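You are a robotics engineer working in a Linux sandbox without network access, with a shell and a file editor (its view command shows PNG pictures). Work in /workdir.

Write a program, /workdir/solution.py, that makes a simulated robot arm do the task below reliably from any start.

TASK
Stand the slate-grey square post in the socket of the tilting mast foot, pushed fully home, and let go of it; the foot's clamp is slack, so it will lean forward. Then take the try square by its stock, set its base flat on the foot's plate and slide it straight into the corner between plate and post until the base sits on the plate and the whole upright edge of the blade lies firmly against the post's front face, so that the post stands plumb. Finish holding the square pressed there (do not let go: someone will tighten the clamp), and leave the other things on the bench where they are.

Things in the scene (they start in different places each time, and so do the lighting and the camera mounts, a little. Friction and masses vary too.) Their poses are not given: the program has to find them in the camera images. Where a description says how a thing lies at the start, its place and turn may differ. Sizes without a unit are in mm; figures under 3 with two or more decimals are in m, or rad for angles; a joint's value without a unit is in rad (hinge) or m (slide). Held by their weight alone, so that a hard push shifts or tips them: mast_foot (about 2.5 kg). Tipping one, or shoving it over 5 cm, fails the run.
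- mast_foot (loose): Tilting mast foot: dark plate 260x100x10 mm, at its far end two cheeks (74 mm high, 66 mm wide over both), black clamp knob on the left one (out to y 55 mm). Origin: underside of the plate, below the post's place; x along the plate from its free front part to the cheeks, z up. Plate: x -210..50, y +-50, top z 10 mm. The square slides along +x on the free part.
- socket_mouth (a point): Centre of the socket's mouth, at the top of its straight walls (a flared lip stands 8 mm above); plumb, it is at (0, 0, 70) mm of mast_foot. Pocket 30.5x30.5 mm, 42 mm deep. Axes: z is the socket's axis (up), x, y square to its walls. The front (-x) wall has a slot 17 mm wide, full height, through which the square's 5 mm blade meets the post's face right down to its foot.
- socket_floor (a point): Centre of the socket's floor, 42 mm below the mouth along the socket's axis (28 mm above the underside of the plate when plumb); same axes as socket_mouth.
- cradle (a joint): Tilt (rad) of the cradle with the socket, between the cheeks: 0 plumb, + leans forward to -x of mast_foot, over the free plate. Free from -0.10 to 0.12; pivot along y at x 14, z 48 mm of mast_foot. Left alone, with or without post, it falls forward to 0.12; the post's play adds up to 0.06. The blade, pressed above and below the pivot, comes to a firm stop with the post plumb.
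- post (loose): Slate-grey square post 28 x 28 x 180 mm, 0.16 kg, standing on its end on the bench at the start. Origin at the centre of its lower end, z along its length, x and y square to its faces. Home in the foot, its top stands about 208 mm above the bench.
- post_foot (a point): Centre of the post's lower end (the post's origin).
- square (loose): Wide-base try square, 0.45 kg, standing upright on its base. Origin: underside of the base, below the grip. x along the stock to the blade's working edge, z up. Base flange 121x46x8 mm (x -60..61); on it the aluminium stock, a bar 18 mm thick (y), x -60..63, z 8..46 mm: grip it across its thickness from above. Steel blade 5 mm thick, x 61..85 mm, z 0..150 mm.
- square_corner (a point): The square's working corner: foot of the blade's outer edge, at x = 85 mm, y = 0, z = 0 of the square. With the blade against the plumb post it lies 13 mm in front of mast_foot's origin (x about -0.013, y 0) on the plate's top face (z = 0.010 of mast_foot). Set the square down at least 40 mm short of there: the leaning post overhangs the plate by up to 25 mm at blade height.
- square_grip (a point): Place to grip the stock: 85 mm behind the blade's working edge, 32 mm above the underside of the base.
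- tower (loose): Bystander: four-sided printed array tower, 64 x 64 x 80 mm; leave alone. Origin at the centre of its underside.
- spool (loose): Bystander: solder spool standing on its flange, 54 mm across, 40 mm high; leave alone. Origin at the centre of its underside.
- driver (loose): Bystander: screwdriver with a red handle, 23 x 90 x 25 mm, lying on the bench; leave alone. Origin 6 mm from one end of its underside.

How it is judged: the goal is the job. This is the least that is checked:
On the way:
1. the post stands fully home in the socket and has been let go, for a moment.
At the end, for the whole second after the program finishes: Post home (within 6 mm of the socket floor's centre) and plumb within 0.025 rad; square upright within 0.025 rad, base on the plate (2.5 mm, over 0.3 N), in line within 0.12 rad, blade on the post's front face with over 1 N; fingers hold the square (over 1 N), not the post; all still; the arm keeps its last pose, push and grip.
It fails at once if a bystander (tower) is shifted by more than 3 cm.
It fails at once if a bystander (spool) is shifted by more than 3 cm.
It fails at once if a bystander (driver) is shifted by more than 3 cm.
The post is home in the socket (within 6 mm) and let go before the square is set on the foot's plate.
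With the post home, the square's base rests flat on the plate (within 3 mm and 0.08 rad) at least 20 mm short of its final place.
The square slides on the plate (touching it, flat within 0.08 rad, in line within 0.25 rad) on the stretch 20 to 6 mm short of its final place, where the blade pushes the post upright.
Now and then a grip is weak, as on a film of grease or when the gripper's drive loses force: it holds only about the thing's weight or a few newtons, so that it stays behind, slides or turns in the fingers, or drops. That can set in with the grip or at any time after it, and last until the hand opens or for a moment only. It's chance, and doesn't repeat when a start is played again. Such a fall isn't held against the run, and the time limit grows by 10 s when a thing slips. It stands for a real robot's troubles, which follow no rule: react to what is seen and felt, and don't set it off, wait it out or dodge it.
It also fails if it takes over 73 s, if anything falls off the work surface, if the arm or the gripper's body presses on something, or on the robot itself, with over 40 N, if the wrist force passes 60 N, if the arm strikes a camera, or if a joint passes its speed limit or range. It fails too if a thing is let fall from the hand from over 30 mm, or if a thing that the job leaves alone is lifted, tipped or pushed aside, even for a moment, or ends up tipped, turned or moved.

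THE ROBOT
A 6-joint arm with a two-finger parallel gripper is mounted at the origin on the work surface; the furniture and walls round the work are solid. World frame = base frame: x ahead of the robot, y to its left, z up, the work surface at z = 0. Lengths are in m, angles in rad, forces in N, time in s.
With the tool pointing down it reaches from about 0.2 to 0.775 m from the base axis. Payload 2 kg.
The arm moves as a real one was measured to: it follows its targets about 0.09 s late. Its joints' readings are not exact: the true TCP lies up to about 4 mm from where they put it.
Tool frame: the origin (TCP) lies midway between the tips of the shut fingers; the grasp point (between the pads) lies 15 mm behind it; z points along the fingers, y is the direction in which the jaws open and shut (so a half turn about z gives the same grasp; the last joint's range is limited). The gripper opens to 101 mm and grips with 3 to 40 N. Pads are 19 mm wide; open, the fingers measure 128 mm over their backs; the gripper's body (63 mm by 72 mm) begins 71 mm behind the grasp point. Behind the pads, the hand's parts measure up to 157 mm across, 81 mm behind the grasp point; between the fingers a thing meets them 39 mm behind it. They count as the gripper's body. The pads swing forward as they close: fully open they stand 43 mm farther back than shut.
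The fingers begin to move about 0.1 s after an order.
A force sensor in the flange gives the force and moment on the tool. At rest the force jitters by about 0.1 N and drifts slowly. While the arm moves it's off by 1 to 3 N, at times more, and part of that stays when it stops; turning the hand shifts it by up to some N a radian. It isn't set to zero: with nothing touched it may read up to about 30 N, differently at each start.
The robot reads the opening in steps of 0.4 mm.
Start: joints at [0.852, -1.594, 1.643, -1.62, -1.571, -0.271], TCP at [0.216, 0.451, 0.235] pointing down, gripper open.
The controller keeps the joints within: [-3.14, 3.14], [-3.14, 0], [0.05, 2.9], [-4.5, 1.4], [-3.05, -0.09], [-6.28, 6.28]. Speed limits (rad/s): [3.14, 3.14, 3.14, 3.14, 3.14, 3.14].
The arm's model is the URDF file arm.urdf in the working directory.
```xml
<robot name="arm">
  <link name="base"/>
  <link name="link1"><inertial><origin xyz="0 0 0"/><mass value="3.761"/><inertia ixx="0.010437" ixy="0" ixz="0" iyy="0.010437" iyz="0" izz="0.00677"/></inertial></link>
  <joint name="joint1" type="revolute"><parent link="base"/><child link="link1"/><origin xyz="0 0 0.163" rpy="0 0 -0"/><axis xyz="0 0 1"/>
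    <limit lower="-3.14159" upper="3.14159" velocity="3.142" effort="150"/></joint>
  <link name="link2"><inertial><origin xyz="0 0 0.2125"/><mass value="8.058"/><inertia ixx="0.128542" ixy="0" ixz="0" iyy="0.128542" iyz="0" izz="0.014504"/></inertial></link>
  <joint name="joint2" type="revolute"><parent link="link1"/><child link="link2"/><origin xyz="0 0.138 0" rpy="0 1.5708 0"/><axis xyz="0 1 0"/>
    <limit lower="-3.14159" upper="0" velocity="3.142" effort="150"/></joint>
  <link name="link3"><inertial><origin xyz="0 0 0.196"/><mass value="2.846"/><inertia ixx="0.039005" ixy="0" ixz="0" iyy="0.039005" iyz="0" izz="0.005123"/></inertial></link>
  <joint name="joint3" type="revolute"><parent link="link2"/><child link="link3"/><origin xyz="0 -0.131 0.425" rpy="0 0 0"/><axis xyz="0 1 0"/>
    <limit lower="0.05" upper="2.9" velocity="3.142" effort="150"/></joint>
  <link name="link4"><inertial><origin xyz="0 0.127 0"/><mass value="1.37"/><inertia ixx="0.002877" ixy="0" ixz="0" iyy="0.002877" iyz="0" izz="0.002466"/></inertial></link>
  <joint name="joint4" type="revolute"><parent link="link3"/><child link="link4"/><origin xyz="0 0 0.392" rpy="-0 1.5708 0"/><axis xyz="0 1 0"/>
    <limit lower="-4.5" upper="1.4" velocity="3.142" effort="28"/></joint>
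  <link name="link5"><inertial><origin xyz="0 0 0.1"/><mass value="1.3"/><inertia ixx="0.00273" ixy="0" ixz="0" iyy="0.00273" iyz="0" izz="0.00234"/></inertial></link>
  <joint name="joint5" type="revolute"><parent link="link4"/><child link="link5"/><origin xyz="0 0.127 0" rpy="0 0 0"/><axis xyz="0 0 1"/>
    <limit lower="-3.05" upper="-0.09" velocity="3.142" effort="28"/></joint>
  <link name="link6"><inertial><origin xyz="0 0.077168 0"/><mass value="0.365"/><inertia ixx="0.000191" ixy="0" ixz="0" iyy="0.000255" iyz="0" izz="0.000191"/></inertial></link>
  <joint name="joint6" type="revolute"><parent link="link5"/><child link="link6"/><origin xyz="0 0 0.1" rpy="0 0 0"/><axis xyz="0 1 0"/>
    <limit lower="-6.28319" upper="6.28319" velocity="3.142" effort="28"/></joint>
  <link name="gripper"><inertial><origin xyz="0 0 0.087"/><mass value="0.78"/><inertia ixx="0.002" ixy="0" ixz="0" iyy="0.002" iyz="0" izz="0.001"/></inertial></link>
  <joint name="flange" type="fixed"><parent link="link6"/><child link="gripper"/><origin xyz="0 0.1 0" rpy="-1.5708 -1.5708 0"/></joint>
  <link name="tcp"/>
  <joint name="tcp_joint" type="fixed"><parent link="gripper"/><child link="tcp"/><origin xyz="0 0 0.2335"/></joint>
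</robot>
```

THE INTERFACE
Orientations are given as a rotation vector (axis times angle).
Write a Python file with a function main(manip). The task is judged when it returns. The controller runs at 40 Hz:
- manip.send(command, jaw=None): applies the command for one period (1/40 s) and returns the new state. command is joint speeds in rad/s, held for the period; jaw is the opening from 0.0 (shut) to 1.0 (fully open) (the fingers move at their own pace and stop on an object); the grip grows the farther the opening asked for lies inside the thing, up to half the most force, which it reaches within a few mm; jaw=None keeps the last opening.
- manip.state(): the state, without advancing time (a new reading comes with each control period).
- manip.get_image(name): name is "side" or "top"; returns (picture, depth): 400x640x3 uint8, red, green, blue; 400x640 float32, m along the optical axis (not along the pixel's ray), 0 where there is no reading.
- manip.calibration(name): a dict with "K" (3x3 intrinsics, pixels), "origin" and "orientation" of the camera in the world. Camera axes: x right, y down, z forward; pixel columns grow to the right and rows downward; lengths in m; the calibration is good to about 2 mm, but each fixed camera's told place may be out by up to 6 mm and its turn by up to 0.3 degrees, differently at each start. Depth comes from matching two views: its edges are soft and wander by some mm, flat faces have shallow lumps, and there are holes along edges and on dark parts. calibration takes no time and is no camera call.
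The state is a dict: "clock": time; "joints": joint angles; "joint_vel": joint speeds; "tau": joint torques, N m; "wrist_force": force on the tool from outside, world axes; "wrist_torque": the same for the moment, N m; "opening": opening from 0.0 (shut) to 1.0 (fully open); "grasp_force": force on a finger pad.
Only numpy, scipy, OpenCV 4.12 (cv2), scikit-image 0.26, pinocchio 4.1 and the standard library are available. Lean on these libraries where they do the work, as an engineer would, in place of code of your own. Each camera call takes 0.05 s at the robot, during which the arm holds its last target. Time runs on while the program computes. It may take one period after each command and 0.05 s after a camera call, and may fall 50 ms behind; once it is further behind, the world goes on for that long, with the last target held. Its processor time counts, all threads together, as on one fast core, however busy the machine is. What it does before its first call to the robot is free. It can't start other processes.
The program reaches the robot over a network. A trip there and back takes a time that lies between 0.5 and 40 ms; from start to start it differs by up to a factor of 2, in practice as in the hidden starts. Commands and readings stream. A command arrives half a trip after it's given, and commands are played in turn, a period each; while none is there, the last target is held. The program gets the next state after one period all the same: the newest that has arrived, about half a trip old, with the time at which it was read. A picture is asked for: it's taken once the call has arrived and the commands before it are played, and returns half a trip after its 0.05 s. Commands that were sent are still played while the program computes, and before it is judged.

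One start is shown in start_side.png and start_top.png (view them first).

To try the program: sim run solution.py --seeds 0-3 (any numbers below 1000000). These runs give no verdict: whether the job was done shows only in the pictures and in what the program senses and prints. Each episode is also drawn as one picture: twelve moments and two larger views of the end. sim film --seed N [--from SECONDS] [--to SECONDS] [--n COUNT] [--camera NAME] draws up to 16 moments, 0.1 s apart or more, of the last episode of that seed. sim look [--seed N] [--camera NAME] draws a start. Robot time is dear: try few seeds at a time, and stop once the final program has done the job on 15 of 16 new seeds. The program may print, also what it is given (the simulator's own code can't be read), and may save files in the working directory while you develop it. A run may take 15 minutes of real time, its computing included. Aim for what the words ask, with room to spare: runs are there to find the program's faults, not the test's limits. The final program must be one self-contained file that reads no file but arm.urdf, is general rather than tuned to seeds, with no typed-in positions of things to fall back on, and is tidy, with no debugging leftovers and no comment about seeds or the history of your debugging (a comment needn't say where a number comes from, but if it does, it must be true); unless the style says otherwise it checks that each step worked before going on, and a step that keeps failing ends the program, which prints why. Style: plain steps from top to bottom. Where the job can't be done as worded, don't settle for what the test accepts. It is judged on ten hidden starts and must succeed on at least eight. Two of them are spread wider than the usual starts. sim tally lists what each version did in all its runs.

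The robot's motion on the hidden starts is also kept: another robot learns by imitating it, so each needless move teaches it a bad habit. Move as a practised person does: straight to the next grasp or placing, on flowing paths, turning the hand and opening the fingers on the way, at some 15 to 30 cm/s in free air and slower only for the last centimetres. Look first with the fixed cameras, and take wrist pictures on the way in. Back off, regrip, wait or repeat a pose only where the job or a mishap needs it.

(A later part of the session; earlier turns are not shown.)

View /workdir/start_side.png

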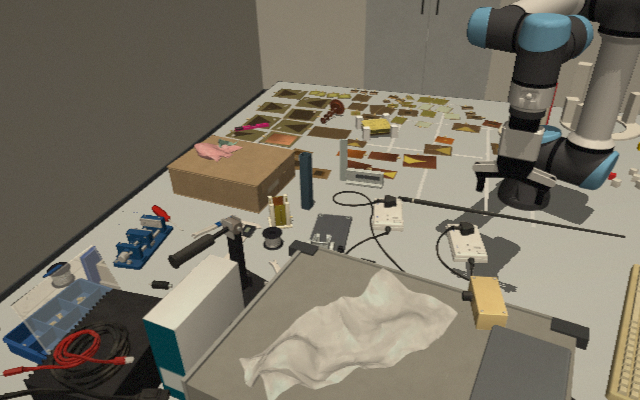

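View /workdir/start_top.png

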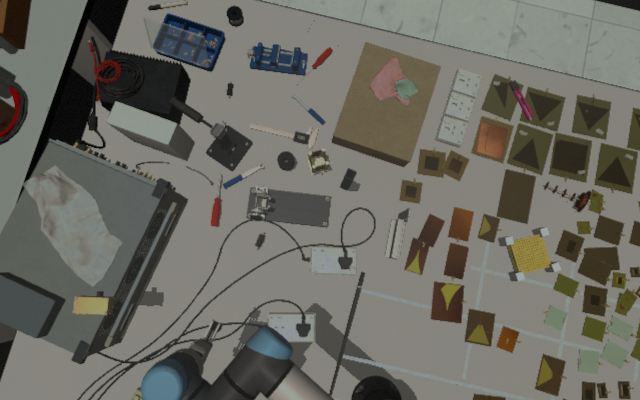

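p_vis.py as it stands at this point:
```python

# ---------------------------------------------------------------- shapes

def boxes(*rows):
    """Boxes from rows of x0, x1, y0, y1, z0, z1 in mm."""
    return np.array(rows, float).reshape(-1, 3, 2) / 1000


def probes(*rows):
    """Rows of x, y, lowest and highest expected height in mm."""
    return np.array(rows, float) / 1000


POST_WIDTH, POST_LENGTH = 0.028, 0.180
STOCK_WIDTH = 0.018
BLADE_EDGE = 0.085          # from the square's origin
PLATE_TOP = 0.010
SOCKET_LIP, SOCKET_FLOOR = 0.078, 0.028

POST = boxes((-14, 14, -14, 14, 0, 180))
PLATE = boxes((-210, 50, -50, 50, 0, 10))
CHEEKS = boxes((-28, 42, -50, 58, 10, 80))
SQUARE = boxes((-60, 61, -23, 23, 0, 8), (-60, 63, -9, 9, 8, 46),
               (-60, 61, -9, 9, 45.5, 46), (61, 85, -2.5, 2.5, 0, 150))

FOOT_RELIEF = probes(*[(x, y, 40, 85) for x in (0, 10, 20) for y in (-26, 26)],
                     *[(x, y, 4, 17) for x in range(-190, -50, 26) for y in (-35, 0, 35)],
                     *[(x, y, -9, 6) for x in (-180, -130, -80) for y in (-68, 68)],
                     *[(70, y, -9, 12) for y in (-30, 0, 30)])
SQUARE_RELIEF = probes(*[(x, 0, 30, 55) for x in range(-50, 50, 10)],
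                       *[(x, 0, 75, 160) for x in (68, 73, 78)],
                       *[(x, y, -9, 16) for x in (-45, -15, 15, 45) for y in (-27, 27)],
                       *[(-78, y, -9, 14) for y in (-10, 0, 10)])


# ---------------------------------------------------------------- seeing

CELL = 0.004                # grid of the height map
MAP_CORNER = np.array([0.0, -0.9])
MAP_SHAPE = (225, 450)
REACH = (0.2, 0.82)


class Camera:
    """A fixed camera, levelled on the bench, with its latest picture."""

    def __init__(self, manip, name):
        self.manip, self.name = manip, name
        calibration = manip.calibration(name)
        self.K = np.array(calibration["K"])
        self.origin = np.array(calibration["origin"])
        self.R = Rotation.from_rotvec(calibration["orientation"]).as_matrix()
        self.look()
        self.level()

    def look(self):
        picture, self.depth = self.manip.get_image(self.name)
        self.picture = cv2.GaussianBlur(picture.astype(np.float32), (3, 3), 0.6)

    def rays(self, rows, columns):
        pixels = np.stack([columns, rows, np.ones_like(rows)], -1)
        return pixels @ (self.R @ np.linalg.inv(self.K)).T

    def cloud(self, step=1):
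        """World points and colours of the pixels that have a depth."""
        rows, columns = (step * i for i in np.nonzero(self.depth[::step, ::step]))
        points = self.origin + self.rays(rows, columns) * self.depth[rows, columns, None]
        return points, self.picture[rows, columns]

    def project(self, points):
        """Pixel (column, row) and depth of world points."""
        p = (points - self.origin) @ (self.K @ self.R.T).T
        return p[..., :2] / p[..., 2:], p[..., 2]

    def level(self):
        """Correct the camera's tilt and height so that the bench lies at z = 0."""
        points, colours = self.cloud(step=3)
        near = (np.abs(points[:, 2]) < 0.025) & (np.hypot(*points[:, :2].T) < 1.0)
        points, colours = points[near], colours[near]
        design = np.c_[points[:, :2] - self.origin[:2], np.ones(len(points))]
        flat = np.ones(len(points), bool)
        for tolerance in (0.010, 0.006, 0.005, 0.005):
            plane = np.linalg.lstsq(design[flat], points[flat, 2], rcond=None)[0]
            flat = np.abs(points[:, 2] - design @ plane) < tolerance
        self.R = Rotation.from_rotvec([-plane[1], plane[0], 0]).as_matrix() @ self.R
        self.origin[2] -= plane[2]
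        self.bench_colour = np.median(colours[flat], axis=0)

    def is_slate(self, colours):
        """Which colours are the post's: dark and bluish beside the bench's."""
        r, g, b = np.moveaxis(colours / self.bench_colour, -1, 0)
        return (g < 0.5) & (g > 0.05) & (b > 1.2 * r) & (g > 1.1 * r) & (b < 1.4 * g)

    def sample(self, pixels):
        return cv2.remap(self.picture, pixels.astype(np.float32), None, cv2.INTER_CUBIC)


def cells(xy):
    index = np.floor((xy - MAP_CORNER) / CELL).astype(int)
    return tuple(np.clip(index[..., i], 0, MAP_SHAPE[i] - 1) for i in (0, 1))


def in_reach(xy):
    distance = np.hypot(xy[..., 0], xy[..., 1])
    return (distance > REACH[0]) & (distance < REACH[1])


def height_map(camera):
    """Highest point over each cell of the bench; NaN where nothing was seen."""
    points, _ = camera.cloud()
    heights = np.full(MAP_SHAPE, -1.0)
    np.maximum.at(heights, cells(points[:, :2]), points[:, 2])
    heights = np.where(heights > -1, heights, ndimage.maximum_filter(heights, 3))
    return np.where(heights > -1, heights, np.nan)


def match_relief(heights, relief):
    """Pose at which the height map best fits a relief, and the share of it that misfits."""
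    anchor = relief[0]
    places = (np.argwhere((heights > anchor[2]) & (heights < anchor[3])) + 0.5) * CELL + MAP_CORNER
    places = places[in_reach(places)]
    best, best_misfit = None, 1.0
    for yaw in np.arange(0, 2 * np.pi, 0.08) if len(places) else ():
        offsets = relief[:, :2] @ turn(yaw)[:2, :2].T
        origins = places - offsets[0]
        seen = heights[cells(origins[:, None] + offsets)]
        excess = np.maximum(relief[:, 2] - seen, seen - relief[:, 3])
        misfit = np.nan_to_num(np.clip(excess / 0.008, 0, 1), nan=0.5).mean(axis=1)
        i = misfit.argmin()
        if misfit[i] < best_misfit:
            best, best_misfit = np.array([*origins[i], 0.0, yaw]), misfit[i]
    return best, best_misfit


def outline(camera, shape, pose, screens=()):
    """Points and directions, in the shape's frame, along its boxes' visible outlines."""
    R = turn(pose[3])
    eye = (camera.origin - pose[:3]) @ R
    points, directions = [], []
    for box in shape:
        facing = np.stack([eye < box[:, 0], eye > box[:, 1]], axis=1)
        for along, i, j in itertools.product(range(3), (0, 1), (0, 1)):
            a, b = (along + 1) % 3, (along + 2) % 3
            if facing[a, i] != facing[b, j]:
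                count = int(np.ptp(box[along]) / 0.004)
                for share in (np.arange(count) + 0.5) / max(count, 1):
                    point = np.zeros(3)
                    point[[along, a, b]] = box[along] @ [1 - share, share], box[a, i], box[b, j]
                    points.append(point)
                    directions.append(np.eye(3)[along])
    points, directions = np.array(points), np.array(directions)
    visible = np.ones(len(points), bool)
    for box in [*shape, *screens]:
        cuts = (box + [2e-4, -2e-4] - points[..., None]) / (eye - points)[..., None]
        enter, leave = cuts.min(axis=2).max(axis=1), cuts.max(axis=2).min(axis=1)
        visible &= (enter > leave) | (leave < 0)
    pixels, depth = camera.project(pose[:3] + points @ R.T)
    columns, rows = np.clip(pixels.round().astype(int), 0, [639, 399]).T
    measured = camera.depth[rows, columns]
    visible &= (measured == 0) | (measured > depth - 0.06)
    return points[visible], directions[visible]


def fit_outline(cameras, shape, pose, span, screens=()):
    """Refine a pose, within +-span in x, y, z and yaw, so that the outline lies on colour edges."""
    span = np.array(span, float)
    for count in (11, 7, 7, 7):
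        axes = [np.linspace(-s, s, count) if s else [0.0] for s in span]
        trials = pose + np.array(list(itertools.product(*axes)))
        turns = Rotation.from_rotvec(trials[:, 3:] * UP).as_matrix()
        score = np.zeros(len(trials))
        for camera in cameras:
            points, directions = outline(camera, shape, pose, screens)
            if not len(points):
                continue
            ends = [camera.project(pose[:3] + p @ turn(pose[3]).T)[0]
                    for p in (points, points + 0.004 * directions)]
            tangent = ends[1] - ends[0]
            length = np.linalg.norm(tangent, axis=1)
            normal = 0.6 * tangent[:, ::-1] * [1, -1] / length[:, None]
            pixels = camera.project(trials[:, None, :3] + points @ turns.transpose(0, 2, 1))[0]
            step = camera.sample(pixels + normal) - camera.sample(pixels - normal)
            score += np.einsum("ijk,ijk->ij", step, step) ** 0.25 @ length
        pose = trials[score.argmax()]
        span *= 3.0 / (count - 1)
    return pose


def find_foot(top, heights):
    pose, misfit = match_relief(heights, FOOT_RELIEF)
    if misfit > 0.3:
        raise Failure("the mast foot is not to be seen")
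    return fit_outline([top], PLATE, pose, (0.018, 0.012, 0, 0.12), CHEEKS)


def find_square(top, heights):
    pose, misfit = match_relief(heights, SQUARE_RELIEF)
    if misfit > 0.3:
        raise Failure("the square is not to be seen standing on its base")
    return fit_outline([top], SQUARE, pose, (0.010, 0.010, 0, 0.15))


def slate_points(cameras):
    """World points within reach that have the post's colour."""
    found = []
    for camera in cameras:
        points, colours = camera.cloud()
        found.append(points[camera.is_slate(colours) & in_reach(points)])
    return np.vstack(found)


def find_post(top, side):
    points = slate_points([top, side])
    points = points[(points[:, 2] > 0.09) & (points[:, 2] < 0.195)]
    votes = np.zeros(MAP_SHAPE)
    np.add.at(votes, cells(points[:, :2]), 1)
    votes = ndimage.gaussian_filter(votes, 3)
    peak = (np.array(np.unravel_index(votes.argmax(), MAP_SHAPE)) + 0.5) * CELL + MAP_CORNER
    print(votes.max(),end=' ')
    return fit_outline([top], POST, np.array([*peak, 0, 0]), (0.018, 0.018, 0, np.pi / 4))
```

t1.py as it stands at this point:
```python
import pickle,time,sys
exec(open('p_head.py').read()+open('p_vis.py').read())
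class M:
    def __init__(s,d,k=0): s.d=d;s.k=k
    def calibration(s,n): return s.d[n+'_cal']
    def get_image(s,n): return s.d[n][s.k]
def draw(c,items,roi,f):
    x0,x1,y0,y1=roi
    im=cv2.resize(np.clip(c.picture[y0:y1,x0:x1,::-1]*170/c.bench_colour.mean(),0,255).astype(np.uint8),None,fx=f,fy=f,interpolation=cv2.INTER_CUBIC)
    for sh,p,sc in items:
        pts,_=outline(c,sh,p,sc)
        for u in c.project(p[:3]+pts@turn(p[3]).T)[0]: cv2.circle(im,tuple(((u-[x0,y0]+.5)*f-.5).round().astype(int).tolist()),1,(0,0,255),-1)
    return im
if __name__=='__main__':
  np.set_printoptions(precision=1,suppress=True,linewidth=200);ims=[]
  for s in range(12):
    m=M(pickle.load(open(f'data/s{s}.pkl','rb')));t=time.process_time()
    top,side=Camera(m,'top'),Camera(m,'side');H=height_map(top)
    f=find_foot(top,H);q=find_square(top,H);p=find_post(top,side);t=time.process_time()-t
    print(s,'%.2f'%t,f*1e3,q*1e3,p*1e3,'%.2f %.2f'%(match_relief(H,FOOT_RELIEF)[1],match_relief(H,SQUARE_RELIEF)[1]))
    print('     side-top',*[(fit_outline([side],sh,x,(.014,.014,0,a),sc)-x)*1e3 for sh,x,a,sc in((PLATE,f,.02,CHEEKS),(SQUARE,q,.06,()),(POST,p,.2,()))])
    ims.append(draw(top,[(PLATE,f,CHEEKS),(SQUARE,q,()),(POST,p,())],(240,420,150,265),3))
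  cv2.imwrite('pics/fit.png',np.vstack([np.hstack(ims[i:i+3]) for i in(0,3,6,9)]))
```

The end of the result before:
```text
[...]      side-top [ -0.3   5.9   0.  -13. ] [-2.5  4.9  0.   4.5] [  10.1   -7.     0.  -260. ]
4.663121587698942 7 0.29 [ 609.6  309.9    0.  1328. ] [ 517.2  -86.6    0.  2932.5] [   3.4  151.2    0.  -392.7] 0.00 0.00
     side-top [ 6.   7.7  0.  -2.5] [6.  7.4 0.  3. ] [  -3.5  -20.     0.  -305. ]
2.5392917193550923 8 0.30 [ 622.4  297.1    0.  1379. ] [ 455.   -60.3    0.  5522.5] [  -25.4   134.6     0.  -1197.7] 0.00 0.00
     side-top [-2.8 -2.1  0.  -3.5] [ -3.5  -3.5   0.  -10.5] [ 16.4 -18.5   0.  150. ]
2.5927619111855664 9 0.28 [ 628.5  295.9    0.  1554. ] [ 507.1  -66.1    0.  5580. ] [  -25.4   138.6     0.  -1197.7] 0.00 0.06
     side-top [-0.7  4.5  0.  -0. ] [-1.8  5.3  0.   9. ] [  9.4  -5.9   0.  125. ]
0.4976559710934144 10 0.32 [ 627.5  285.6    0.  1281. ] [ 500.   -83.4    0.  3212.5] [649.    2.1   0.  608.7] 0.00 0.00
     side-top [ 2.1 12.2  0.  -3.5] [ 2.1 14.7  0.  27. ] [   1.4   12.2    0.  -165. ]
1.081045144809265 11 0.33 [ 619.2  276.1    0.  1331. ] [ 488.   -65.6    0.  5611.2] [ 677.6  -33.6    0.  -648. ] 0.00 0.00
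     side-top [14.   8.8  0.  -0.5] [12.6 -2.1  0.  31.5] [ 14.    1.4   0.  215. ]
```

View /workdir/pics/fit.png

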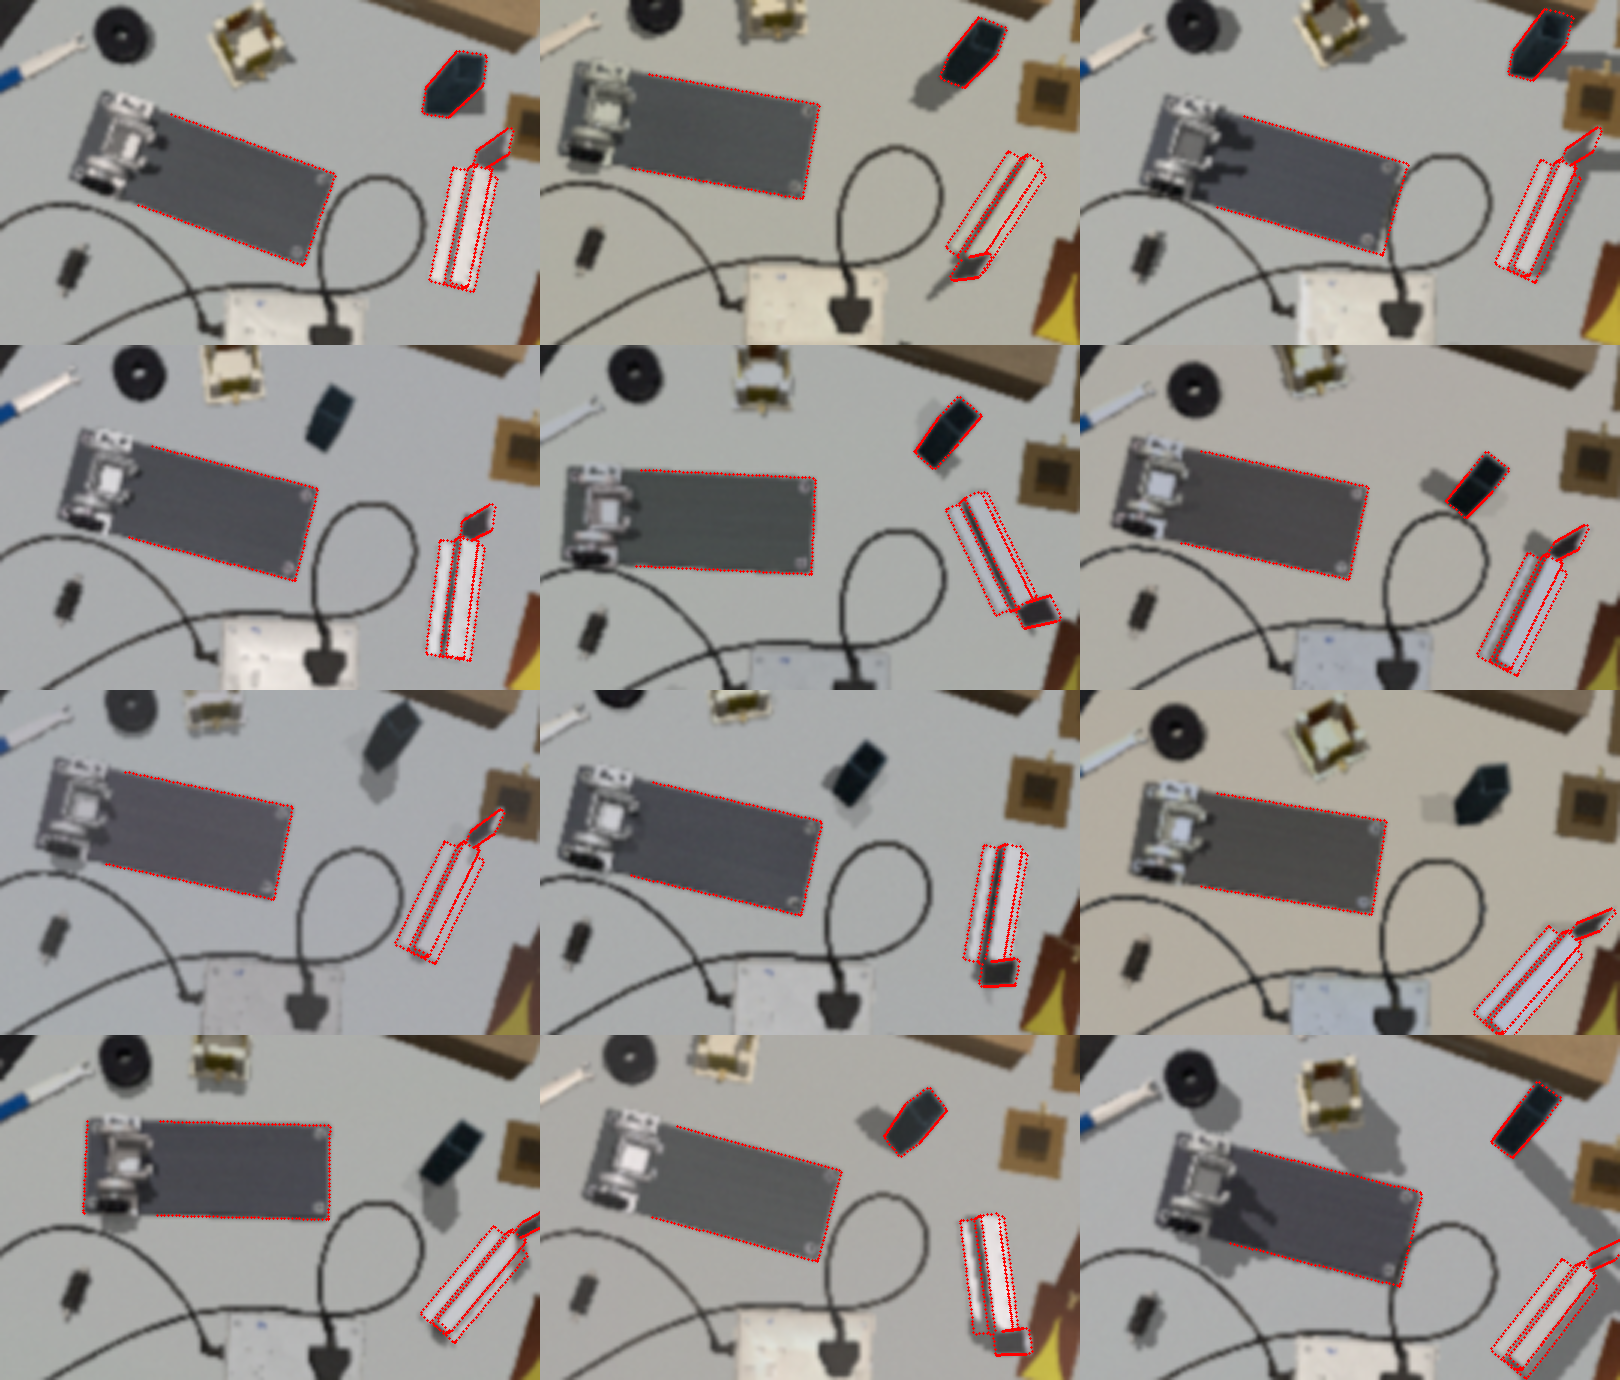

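```bash
cd /workdir; python - <<'E'
s=open('p_vis.py').read()
s=s[:s.index('def slate_points')]
s=s.replace("CHEEKS = boxes((-28, 42, -50, 58, 10, 80))","CHEEKS = boxes((-24, 34, -52, 58, 10, 75))")
s+='''def find_post(top, side, square):
    """Pose of the post standing on the bench: a slim thing of its height that is not the blade."""
    points = np.vstack([top.cloud()[0], side.cloud()[0]])
    points = points[in_reach(points) & (points[:, 2] > 0.135)]
    points = points[np.hypot(*(points - at(square, 0.073))[:, :2].T) > 0.028]
    votes = np.zeros(MAP_SHAPE)
    np.add.at(votes, cells(points[:, :2]), np.where(points[:, 2] < POST_LENGTH + 0.015, 1, -5))
    votes = ndimage.gaussian_filter(votes, 3) - 2 * ndimage.gaussian_filter(np.abs(votes), 9)
    print('%.2f'%votes.max(), end=' ')
    peak = (np.array(np.unravel_index(votes.argmax(), MAP_SHAPE)) + 0.5) * CELL + MAP_CORNER
    return fit_outline([top], POST, np.array([*peak, 0, 0]), (0.018, 0.018, 0, np.pi / 4))


def reconcile(top, side, foot):
    """Shift both cameras so that they agree on the foot's place; returns that pose."""
    gap = fit_outline([side], PLATE, foot, (0.020, 0.020, 0, 0), CHEEKS) - foot
    top.origin += 0.35 * gap[:3]
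    side.origin -= 0.65 * gap[:3]
    return foot + 0.35 * gap
'''
open('p_vis.py','w').write(s)
t=open('t1.py').read().replace("q=find_square(top,H);p=find_post(top,side)","f0=f;f=reconcile(top,side,f);H=height_map(top);q=find_square(top,H);p=find_post(top,side,q)").replace("'     side-top',","'     side-top',(f-f0)/.35*1e3,")
open('t1.py','w').write(t)
E
OMP_NUM_THREADS=1 python t1.py
cat > p_arm.py <<'E'

# ---------------------------------------------------------------- moving

DT = 1 / 40
FULL_OPENING = 0.101
FREE_SPEED, TURN_SPEED, ACCELERATION = 0.28, 1.6, 0.7


def downward(heading):
    """Tool pointing down, with its pads parallel to the heading."""
    return turn(heading) @ np.diag([1.0, -1.0, -1.0])


def rounded(corners, radius):
    """Dense points along a polyline whose corners are rounded off."""
    corners = np.array(corners, float)
    t = np.linspace(0, 1, 60)[:, None]
    pieces = [corners[:1]]
    for before, corner, after in zip(corners, corners[1:], corners[2:]):
        a, b = (corner + (p - corner) * min(0.5, radius / (np.linalg.norm(p - corner) + 1e-9))
                for p in (before, after))
        pieces.append((1 - t) ** 2 * a + 2 * t * (1 - t) * corner + t ** 2 * b)
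    line = np.vstack(pieces + [corners[-1:]])
    length = np.r_[0, np.cumsum(np.linalg.norm(np.diff(line, axis=0), axis=1))]
    even = np.linspace(0, length[-1], 300)
    return np.stack([np.interp(even, length, line[:, i]) for i in range(3)], axis=1)


class Arm:
    """Streams tool poses to the robot. `place` and `R` are the pose last asked for."""

    def __init__(self, manip):
        self.manip = manip
        self.model = pin.buildModelFromUrdf("arm.urdf")
        self.data = self.model.createData()
        self.tcp = self.model.getFrameId("tcp")
        self.state = manip.state()
        self.q = np.array(self.state["joints"])
        self.place, self.R = self.pose_at(self.q)
        self.speed = 0.0
        self.jaw = FULL_OPENING

    def pose_at(self, q):
        pin.framesForwardKinematics(self.model, self.data, q)
        frame = self.data.oMf[self.tcp]
        return frame.translation.copy(), frame.rotation.copy()

    @property
    def reached(self):
        return self.pose_at(np.array(self.state["joints"]))[0]

    @property
    def heading(self):
        return np.arctan2(self.R[1, 0], self.R[0, 0])

    @property
    def force(self):
        return np.array(self.state["wrist_force"])

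    @property
    def opening(self):
        return self.state["opening"] * FULL_OPENING

    def step(self, place, R=None):
        """Command a tool pose for one period."""
        R = self.R if R is None else R
        q = self.q.copy()
        for _ in range(3):
            now, now_R = self.pose_at(q)
            J = pin.computeFrameJacobian(self.model, self.data, q, self.tcp, pin.LOCAL_WORLD_ALIGNED)
            error = np.r_[place - now, pin.log3(R @ now_R.T)]
            q += J.T @ np.linalg.solve(J @ J.T + 1e-6 * np.eye(6), error)
        rates = (q - self.q) / DT
        if (np.abs(rates).max() > 2.8 or (q < self.model.lowerPositionLimit + 0.02).any()
                or (q > self.model.upperPositionLimit - 0.02).any()):
            raise Failure(f"the arm cannot reach {np.round(place, 3)}")
        self.speed = np.linalg.norm(place - self.place) / DT
        self.q, self.place, self.R = q, np.array(place), R
        self.state = self.manip.send(rates, jaw=self.jaw / FULL_OPENING)

    def hold(self, seconds):
        for _ in range(round(seconds / DT)):
            self.step(self.place)

    def move(self, corners, R=None, turning=(0.0, 1.0), end_speed=0.0, radius=0.06, abort=None):
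        """Flow past the corners to the last one, turning to R over a share of the way.

        Brakes on the path and returns False as soon as abort() holds."""
        path = rounded([self.place, *corners], radius)
        start = Rotation.from_matrix(self.R)
        swing = np.zeros(3) if R is None else pin.log3(R @ self.R.T)
        share = np.clip((np.linspace(0, 1, len(path)) - turning[0]) / np.ptp(turning), 0, 1)
        share = share ** 2 * (3 - 2 * share)
        ds = max(np.linalg.norm(path[1] - path[0]), 1e-7)
        bend = np.linalg.norm(np.gradient(np.gradient(path, axis=0), axis=0), axis=1) / ds ** 2
        twist = np.gradient(share) * np.linalg.norm(swing) / ds
        speed = np.minimum(np.sqrt(1.5 * ACCELERATION / (bend + 1e-6)), TURN_SPEED / (twist + 1e-6))
        speed = np.minimum(speed, FREE_SPEED)
        speed[0], speed[-1] = self.speed, end_speed
        for i in range(1, len(path)):
            speed[i] = min(speed[i], np.sqrt(speed[i - 1] ** 2 + 2 * ACCELERATION * ds))
        for i in range(len(path) - 2, -1, -1):
            speed[i] = min(speed[i], np.sqrt(speed[i + 1] ** 2 + 1.4 * ACCELERATION * ds))
        times = np.r_[0, np.cumsum(2 * ds / (speed[1:] + speed[:-1]))]
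        pace = times[-1] / np.ceil(times[-1] / DT)
        t, rate = 0.0, 1.0
        while t < times[-1] - 1e-9 and rate > 0:
            if rate < 1 or (abort and abort()):
                rate = max(rate - 0.125, 0)
            t += rate * pace
            place = np.array([np.interp(t, times, path[:, i]) for i in range(3)])
            self.step(place, (Rotation.from_rotvec(np.interp(t, times, share) * swing) * start).as_matrix())
        return rate == 1
E
cat > p_exp.py <<'E'

import pickle,time
def main(manip):
    L=[];I={}
    arm=Arm(manip);st=arm.step;tag=['']
    def step(p,R=None):
        st(p,R);s=arm.state;L.append((tag[0],s['clock'],*arm.place,*arm.reached,*arm.force,*s['wrist_torque'],arm.opening,s['grasp_force']))
    arm.step=step
    def snap(n):
        I[n]={c:[manip.get_image(c)] for c in('top','side')};I[n]['place']=arm.place;I[n]['R']=arm.R
    try:
        top,side=Camera(manip,'top'),Camera(manip,'side')
        foot=reconcile(top,side,find_foot(top,height_map(top)));H=height_map(top)
        sq=find_square(top,H);post=find_post(top,side,sq);print(foot,sq,post,arm.heading)
        I['cams']=[(c.K,c.origin,c.R) for c in(top,side)];I['poses']=foot,sq,post
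        h=arm.heading+wrap(foot[3]-arm.heading,np.pi);g=h+wrap(post[3]-h,np.pi/2)
        tag[0]='topost';arm.jaw=.06
        arm.move([at(post,z=.235),at(post,z=.14)],downward(g),(0,.8))
        tag[0]='grip';arm.jaw=.015;arm.hold(1.0)
        tag[0]='carry';arm.move([at(post,z=.25),at(foot,z=.25),at(foot,z=.23)],downward(h),(.2,.8));arm.hold(.3)
        snap('hover');side.look()
        e=np.r_[foot[:2],.09,foot[3]]
        m=fit_outline([side],boxes((-14,14,-14,14,0,120)),e,(.015,.015,0,0));print('hover',(m-e)@np.eye(4)[:,:3]@turn(foot[3])*1e3)
        ray=(e[:3]-side.origin)*[1,1,0];lat=np.cross(UP,ray/np.linalg.norm(ray));d=lat*((m-e)[:3]@lat);print('lat',d*1e3)
        tag[0]='fix';arm.move([arm.place-d]);arm.hold(.3);f0=arm.force
        tag[0]='insert'
        for i in range(400):
            f=arm.force-f0
            v=np.r_[.0008*np.sign(f[:2])*np.maximum(abs(f[:2])-.5,0),-.015*np.clip(1-f[2]/6,-1,1)]
            arm.step(arm.place+v*DT)
            if f[2]>6 and i>200:break
        print('seated',(arm.place-foot[:3])@turn(foot[3]));snap('seated');sock=arm.place.copy()
        tag[0]='release';arm.jaw=.055;arm.hold(.6)
        g=arm.heading+wrap(sq[3]-foot[3],2*np.pi)
        tag[0]='tosq';arm.move([arm.place+.07*UP,at(sq,z=.19),at(sq,z=.017)],downward(g),(.15,.7));snap('atsq')
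        tag[0]='grip2';arm.jaw=.005;arm.hold(1.0)
        foot[:2]=sock[:2]
        tag[0]='carry2';arm.move([at(sq,z=.08),at(foot,-.145,z=.08),at(foot,-.145,z=.037)],downward(h),(.15,.7),end_speed=.01)
        tag[0]='down'
        for i in range(12):arm.step(arm.place-.01*DT*UP)
        f0=arm.force;fw=turn(foot[3])[:,0]
        for i in range(60):
            f=arm.force-f0;arm.step(arm.place-.01*DT*UP*np.clip((4-f[2])/10,-1,1)*(2.5 if f[2]<1 and i<40 else .5))
        tag[0]='slide'
        for i in range(220):
            f=arm.force-f0;x=(arm.place-foot[:3])@fw
            arm.step(arm.place-.0005*DT*UP*(4-f[2])+fw*DT*(.025 if x<-.108 else .001*(8+f@fw)))
        print('end',(arm.place-foot[:3])@turn(foot[3]));snap('end')
    finally:
        pickle.dump((L,I),open('data/log.pkl','wb'))
E
cat p_head.py p_vis.py p_arm.py p_exp.py > exp.py; sim run exp.py --seeds 0-0
cat > plot.py <<'E'
import pickle,sys,numpy as np,cv2
def plot(fn,out,t0=0,t1=1e9):
    L,I=pickle.load(open(fn,'rb'));L=[l for l in L if t0<=l[1]<=t1];A=np.array([l[1:] for l in L]);t=A[:,0]
    P=[('z',A[:,[3,6]]*1e3),('cmd-meas',(A[:,1:4]-A[:,4:7])*1e3),('F',A[:,7:10]-A[0,7:10]),('T',A[:,10:13]-A[0,10:13]),('open,grip',A[:,13:15]*[1e3,1])]
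    W=1700;Hh=230;im=np.full((Hh*len(P),W,3),255,np.uint8);X=lambda t_:(50+(t_-t[0])/(t[-1]-t[0])*(W-60))
    for k,(n,Y) in enumerate(P):
        lo,hi=Y.min(),Y.max()+1e-6;y=lambda v:k*Hh+Hh-15-(v-lo)/(hi-lo)*(Hh-30)
        for v in np.linspace(lo,hi,6):cv2.line(im,(50,int(y(v))),(W,int(y(v))),(225,)*3);cv2.putText(im,'%.2f'%v,(0,int(y(v))),0,.38,(0,0,0))
        for j in range(Y.shape[1]):cv2.polylines(im,[np.c_[X(t),y(Y[:,j])].astype(np.int32)],False,[(0,0,220),(0,150,0),(220,0,0)][j])
        cv2.putText(im,n,(60,k*Hh+25),0,.6,(0,0,0))
    for i in range(len(L)):
        if i==0 or L[i][0]!=L[i-1][0]:cv2.line(im,(int(X(t[i])),0),(int(X(t[i])),len(im)),(170,)*3);cv2.putText(im,'%s %.1f'%(L[i][0],t[i]),(int(X(t[i])),12+14*(i%3)),0,.4,(0,0,0))
    cv2.imwrite(out,im)
if __name__=='__main__':plot(sys.argv[1],'pics/plot.png',*map(float,sys.argv[2:]))
E
python plot.py data/log.pkl; ls pics
```

```text
1.08 0 0.38 [ 619.5  292.4    0.  1221. ] [ 537.5  -54.5    0.  6056.2] [ 672.2  -30.9    0.  -157.1] 0.00 0.00
     side-top [-2.5  4.   0.   0. ] [-0.3  0.   0.   2.5] [ 0.  -1.1  0.   4.5] [  0.   -2.1   0.  140. ]
1.04 1 0.35 [ 625.3  329.2    0.  1374. ] [ 518.   -69.5    0.  2532.5] [ 668.3  -34.5    0.  -432. ] 0.00 0.00
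     side-top [2. 1. 0. 0.] [ 0.  -0.4  0.  -2.5] [ -0.7  -0.4   0.  -18. ] [ -1.8   1.7   0.  225. ]
1.05 2 0.34 [ 603.4  295.8    0.  1257. ] [ 518.7  -62.1    0.  5818.8] [ 688.3  -56.8    0.  -333.8] 0.00 0.00
     side-top [ 3.5 11.   0.   0. ] [0. 0. 0. 1.] [  0.   -1.    0.  -13.5] [ -0.7   0.7   0.  190. ]
1.40 3 0.36 [ 612.8  306.3    0.  1305. ] [ 485.8  -52.2    0.  6123.8] [ 664.3   83.7    0.  -569.4] 0.00 0.00
     side-top [-2.5  9.5  0.   0. ] [ 0.7 -0.7  0.  -6.5] [ -2.5   1.1   0.  -13.5] [ -2.1   0.    0.  240. ]
1.03 4 0.35 [ 611.2  329.1    0.  1491. ] [ 560.7  -63.9    0.  3530. ] [670.5 -10.5   0.  785.4] 0.00 0.00
     side-top [ 6. -3.  0.  0.] [ 0.   0.4  0.  -0.5] [ 2.1 -2.1  0.   7.5] [   1.4   -1.1    0.  -255. ]
1.08 5 0.36 [ 616.9  324.2    0.  1337. ] [ 478.9  -49.6    0.  5788.7] [ 602.1    6.4    0.  -706.9] 0.00 0.00
     side-top [1. 1. 0. 0.] [0.3 0.4 0.  0.5] [  0.3  -4.2   0.  -16.5] [  0.4  -1.4   0.  305. ]
1.36 6 0.36 [ 619.9  320.3    0.  1384. ] [ 531.6  -53.     0.  5865. ] [689.1  12.2   0.  706.9] 0.00 0.00
     side-top [-2.   6.5  0.   0. ] [ 0.3  0.4  0.  -2.5] [  0.    0.    0.  -22.5] [  -1.    -1.1    0.  -255. ]
1.29 7 0.36 [ 611.5  313.2    0.  1328. ] [ 518.8  -84.     0.  2933.8] [ 643.8   66.7    0.  -687.2] 0.00 0.00
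     side-top [5.5 7.  0.  0. ] [ 0.3  0.   0.  -2.5] [0.7 0.4 0.  6. ] [  -0.7    0.4    0.  -300. ]
1.00 8 0.35 [ 621.2  296.4    0.  1379. ] [ 453.5  -60.8    0.  5522.5] [638.8  -7.8   0.   19.6] 0.00 0.00
     side-top [-3.5 -2.   0.   0. ] [ 0.3  0.   0.  -0.5] [ 0.3 -1.8  0.  -7.5] [ 0.7 -1.4  0.  65. ]
1.31 9 0.36 [ 628.8  297.5    0.  1551. ] [ 506.4  -64.1    0.  5583.8] [ 629.1  -27.     0.  -608.7] 0.00 0.06
     side-top [-0.5  4.5  0.   0. ] [-1.4  0.   0.   7. ] [-0.4  0.   0.   4.5] [  1.    1.7   0.  265. ]
1.19 10 0.36 [ 628.   289.8    0.  1281. ] [ 500.5  -79.1    0.  3216.2] [649.6   6.4   0.  628.3] 0.00 0.00
     side-top [ 1.5 12.   0.   0. ] [0.  0.3 0.  1. ] [ 0.7  2.4  0.  21. ] [  -0.3    0.4    0.  -185. ]
1.36 11 0.36 [ 624.5  281.5    0.  1334. ] [ 492.6  -64.3    0.  5613.8] [ 682.4  -31.8    0.  -608.7] 0.00 0.02
     side-top [12.5  4.5  0.   0. ] [0.  0.4 0.  0. ] [ 0.  -6.3  0.  34.5] [  1.4  -3.8   0.  140. ]
seed 0: ran (27.95 s, 0.37 s of it while the program computed)
  peaks (forces smoothed over 0.04 s; joint_speed as a share of its limit): {'wrist_N': 7.73, 'joint_speed': 0.43}
  printed:
    1.06 [0.61931698 0.2925963  0.         1.221     ] [ 0.5374885  -0.05426268  0.          6.05875   ] [ 0.6722     -0.0309      0.         -0.15707963] 1.1230116732392106
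    hover [-7.14108009 -3.40339539  0.        ]
    lat [-0.04726002 -0.00478748  0.        ]
    seated [0.00036397 0.00099485 0.167121  ]
    end [-9.88697817e-02 -3.23430162e-16  2.81741707e-02]
seed 0 drawn, picture: /workdir/pics/film_14_0.png
1 run
film_14_0.png
fit.png
h.png
plot.png
side0.png
side1.png
top0.png
top1.png
zside.png
ztop.png
```

View /workdir/pics/film_14_0.png

View /workdir/pics/plot.png

```bash
cd /workdir; cp data/log.pkl data/log0.pkl; cat > snaps.py <<'E'
import pickle,cv2,numpy as np,sys
L,I=pickle.load(open(sys.argv[1],'rb'));r=[]
for n in I:
    if isinstance(I[n],dict):
        r.append(np.vstack([cv2.resize(np.clip(I[n][c][0][0][y:y+200,x:x+150,::-1]*1.4,0,255).astype(np.uint8),None,fx=3,fy=3,interpolation=cv2.INTER_CUBIC) for c,x,y in(('side',250,80),('top',240,110))]))
cv2.imwrite('pics/snaps.png',np.hstack(r))
E
python snaps.py data/log.pkl
```

View /workdir/pics/snaps.png

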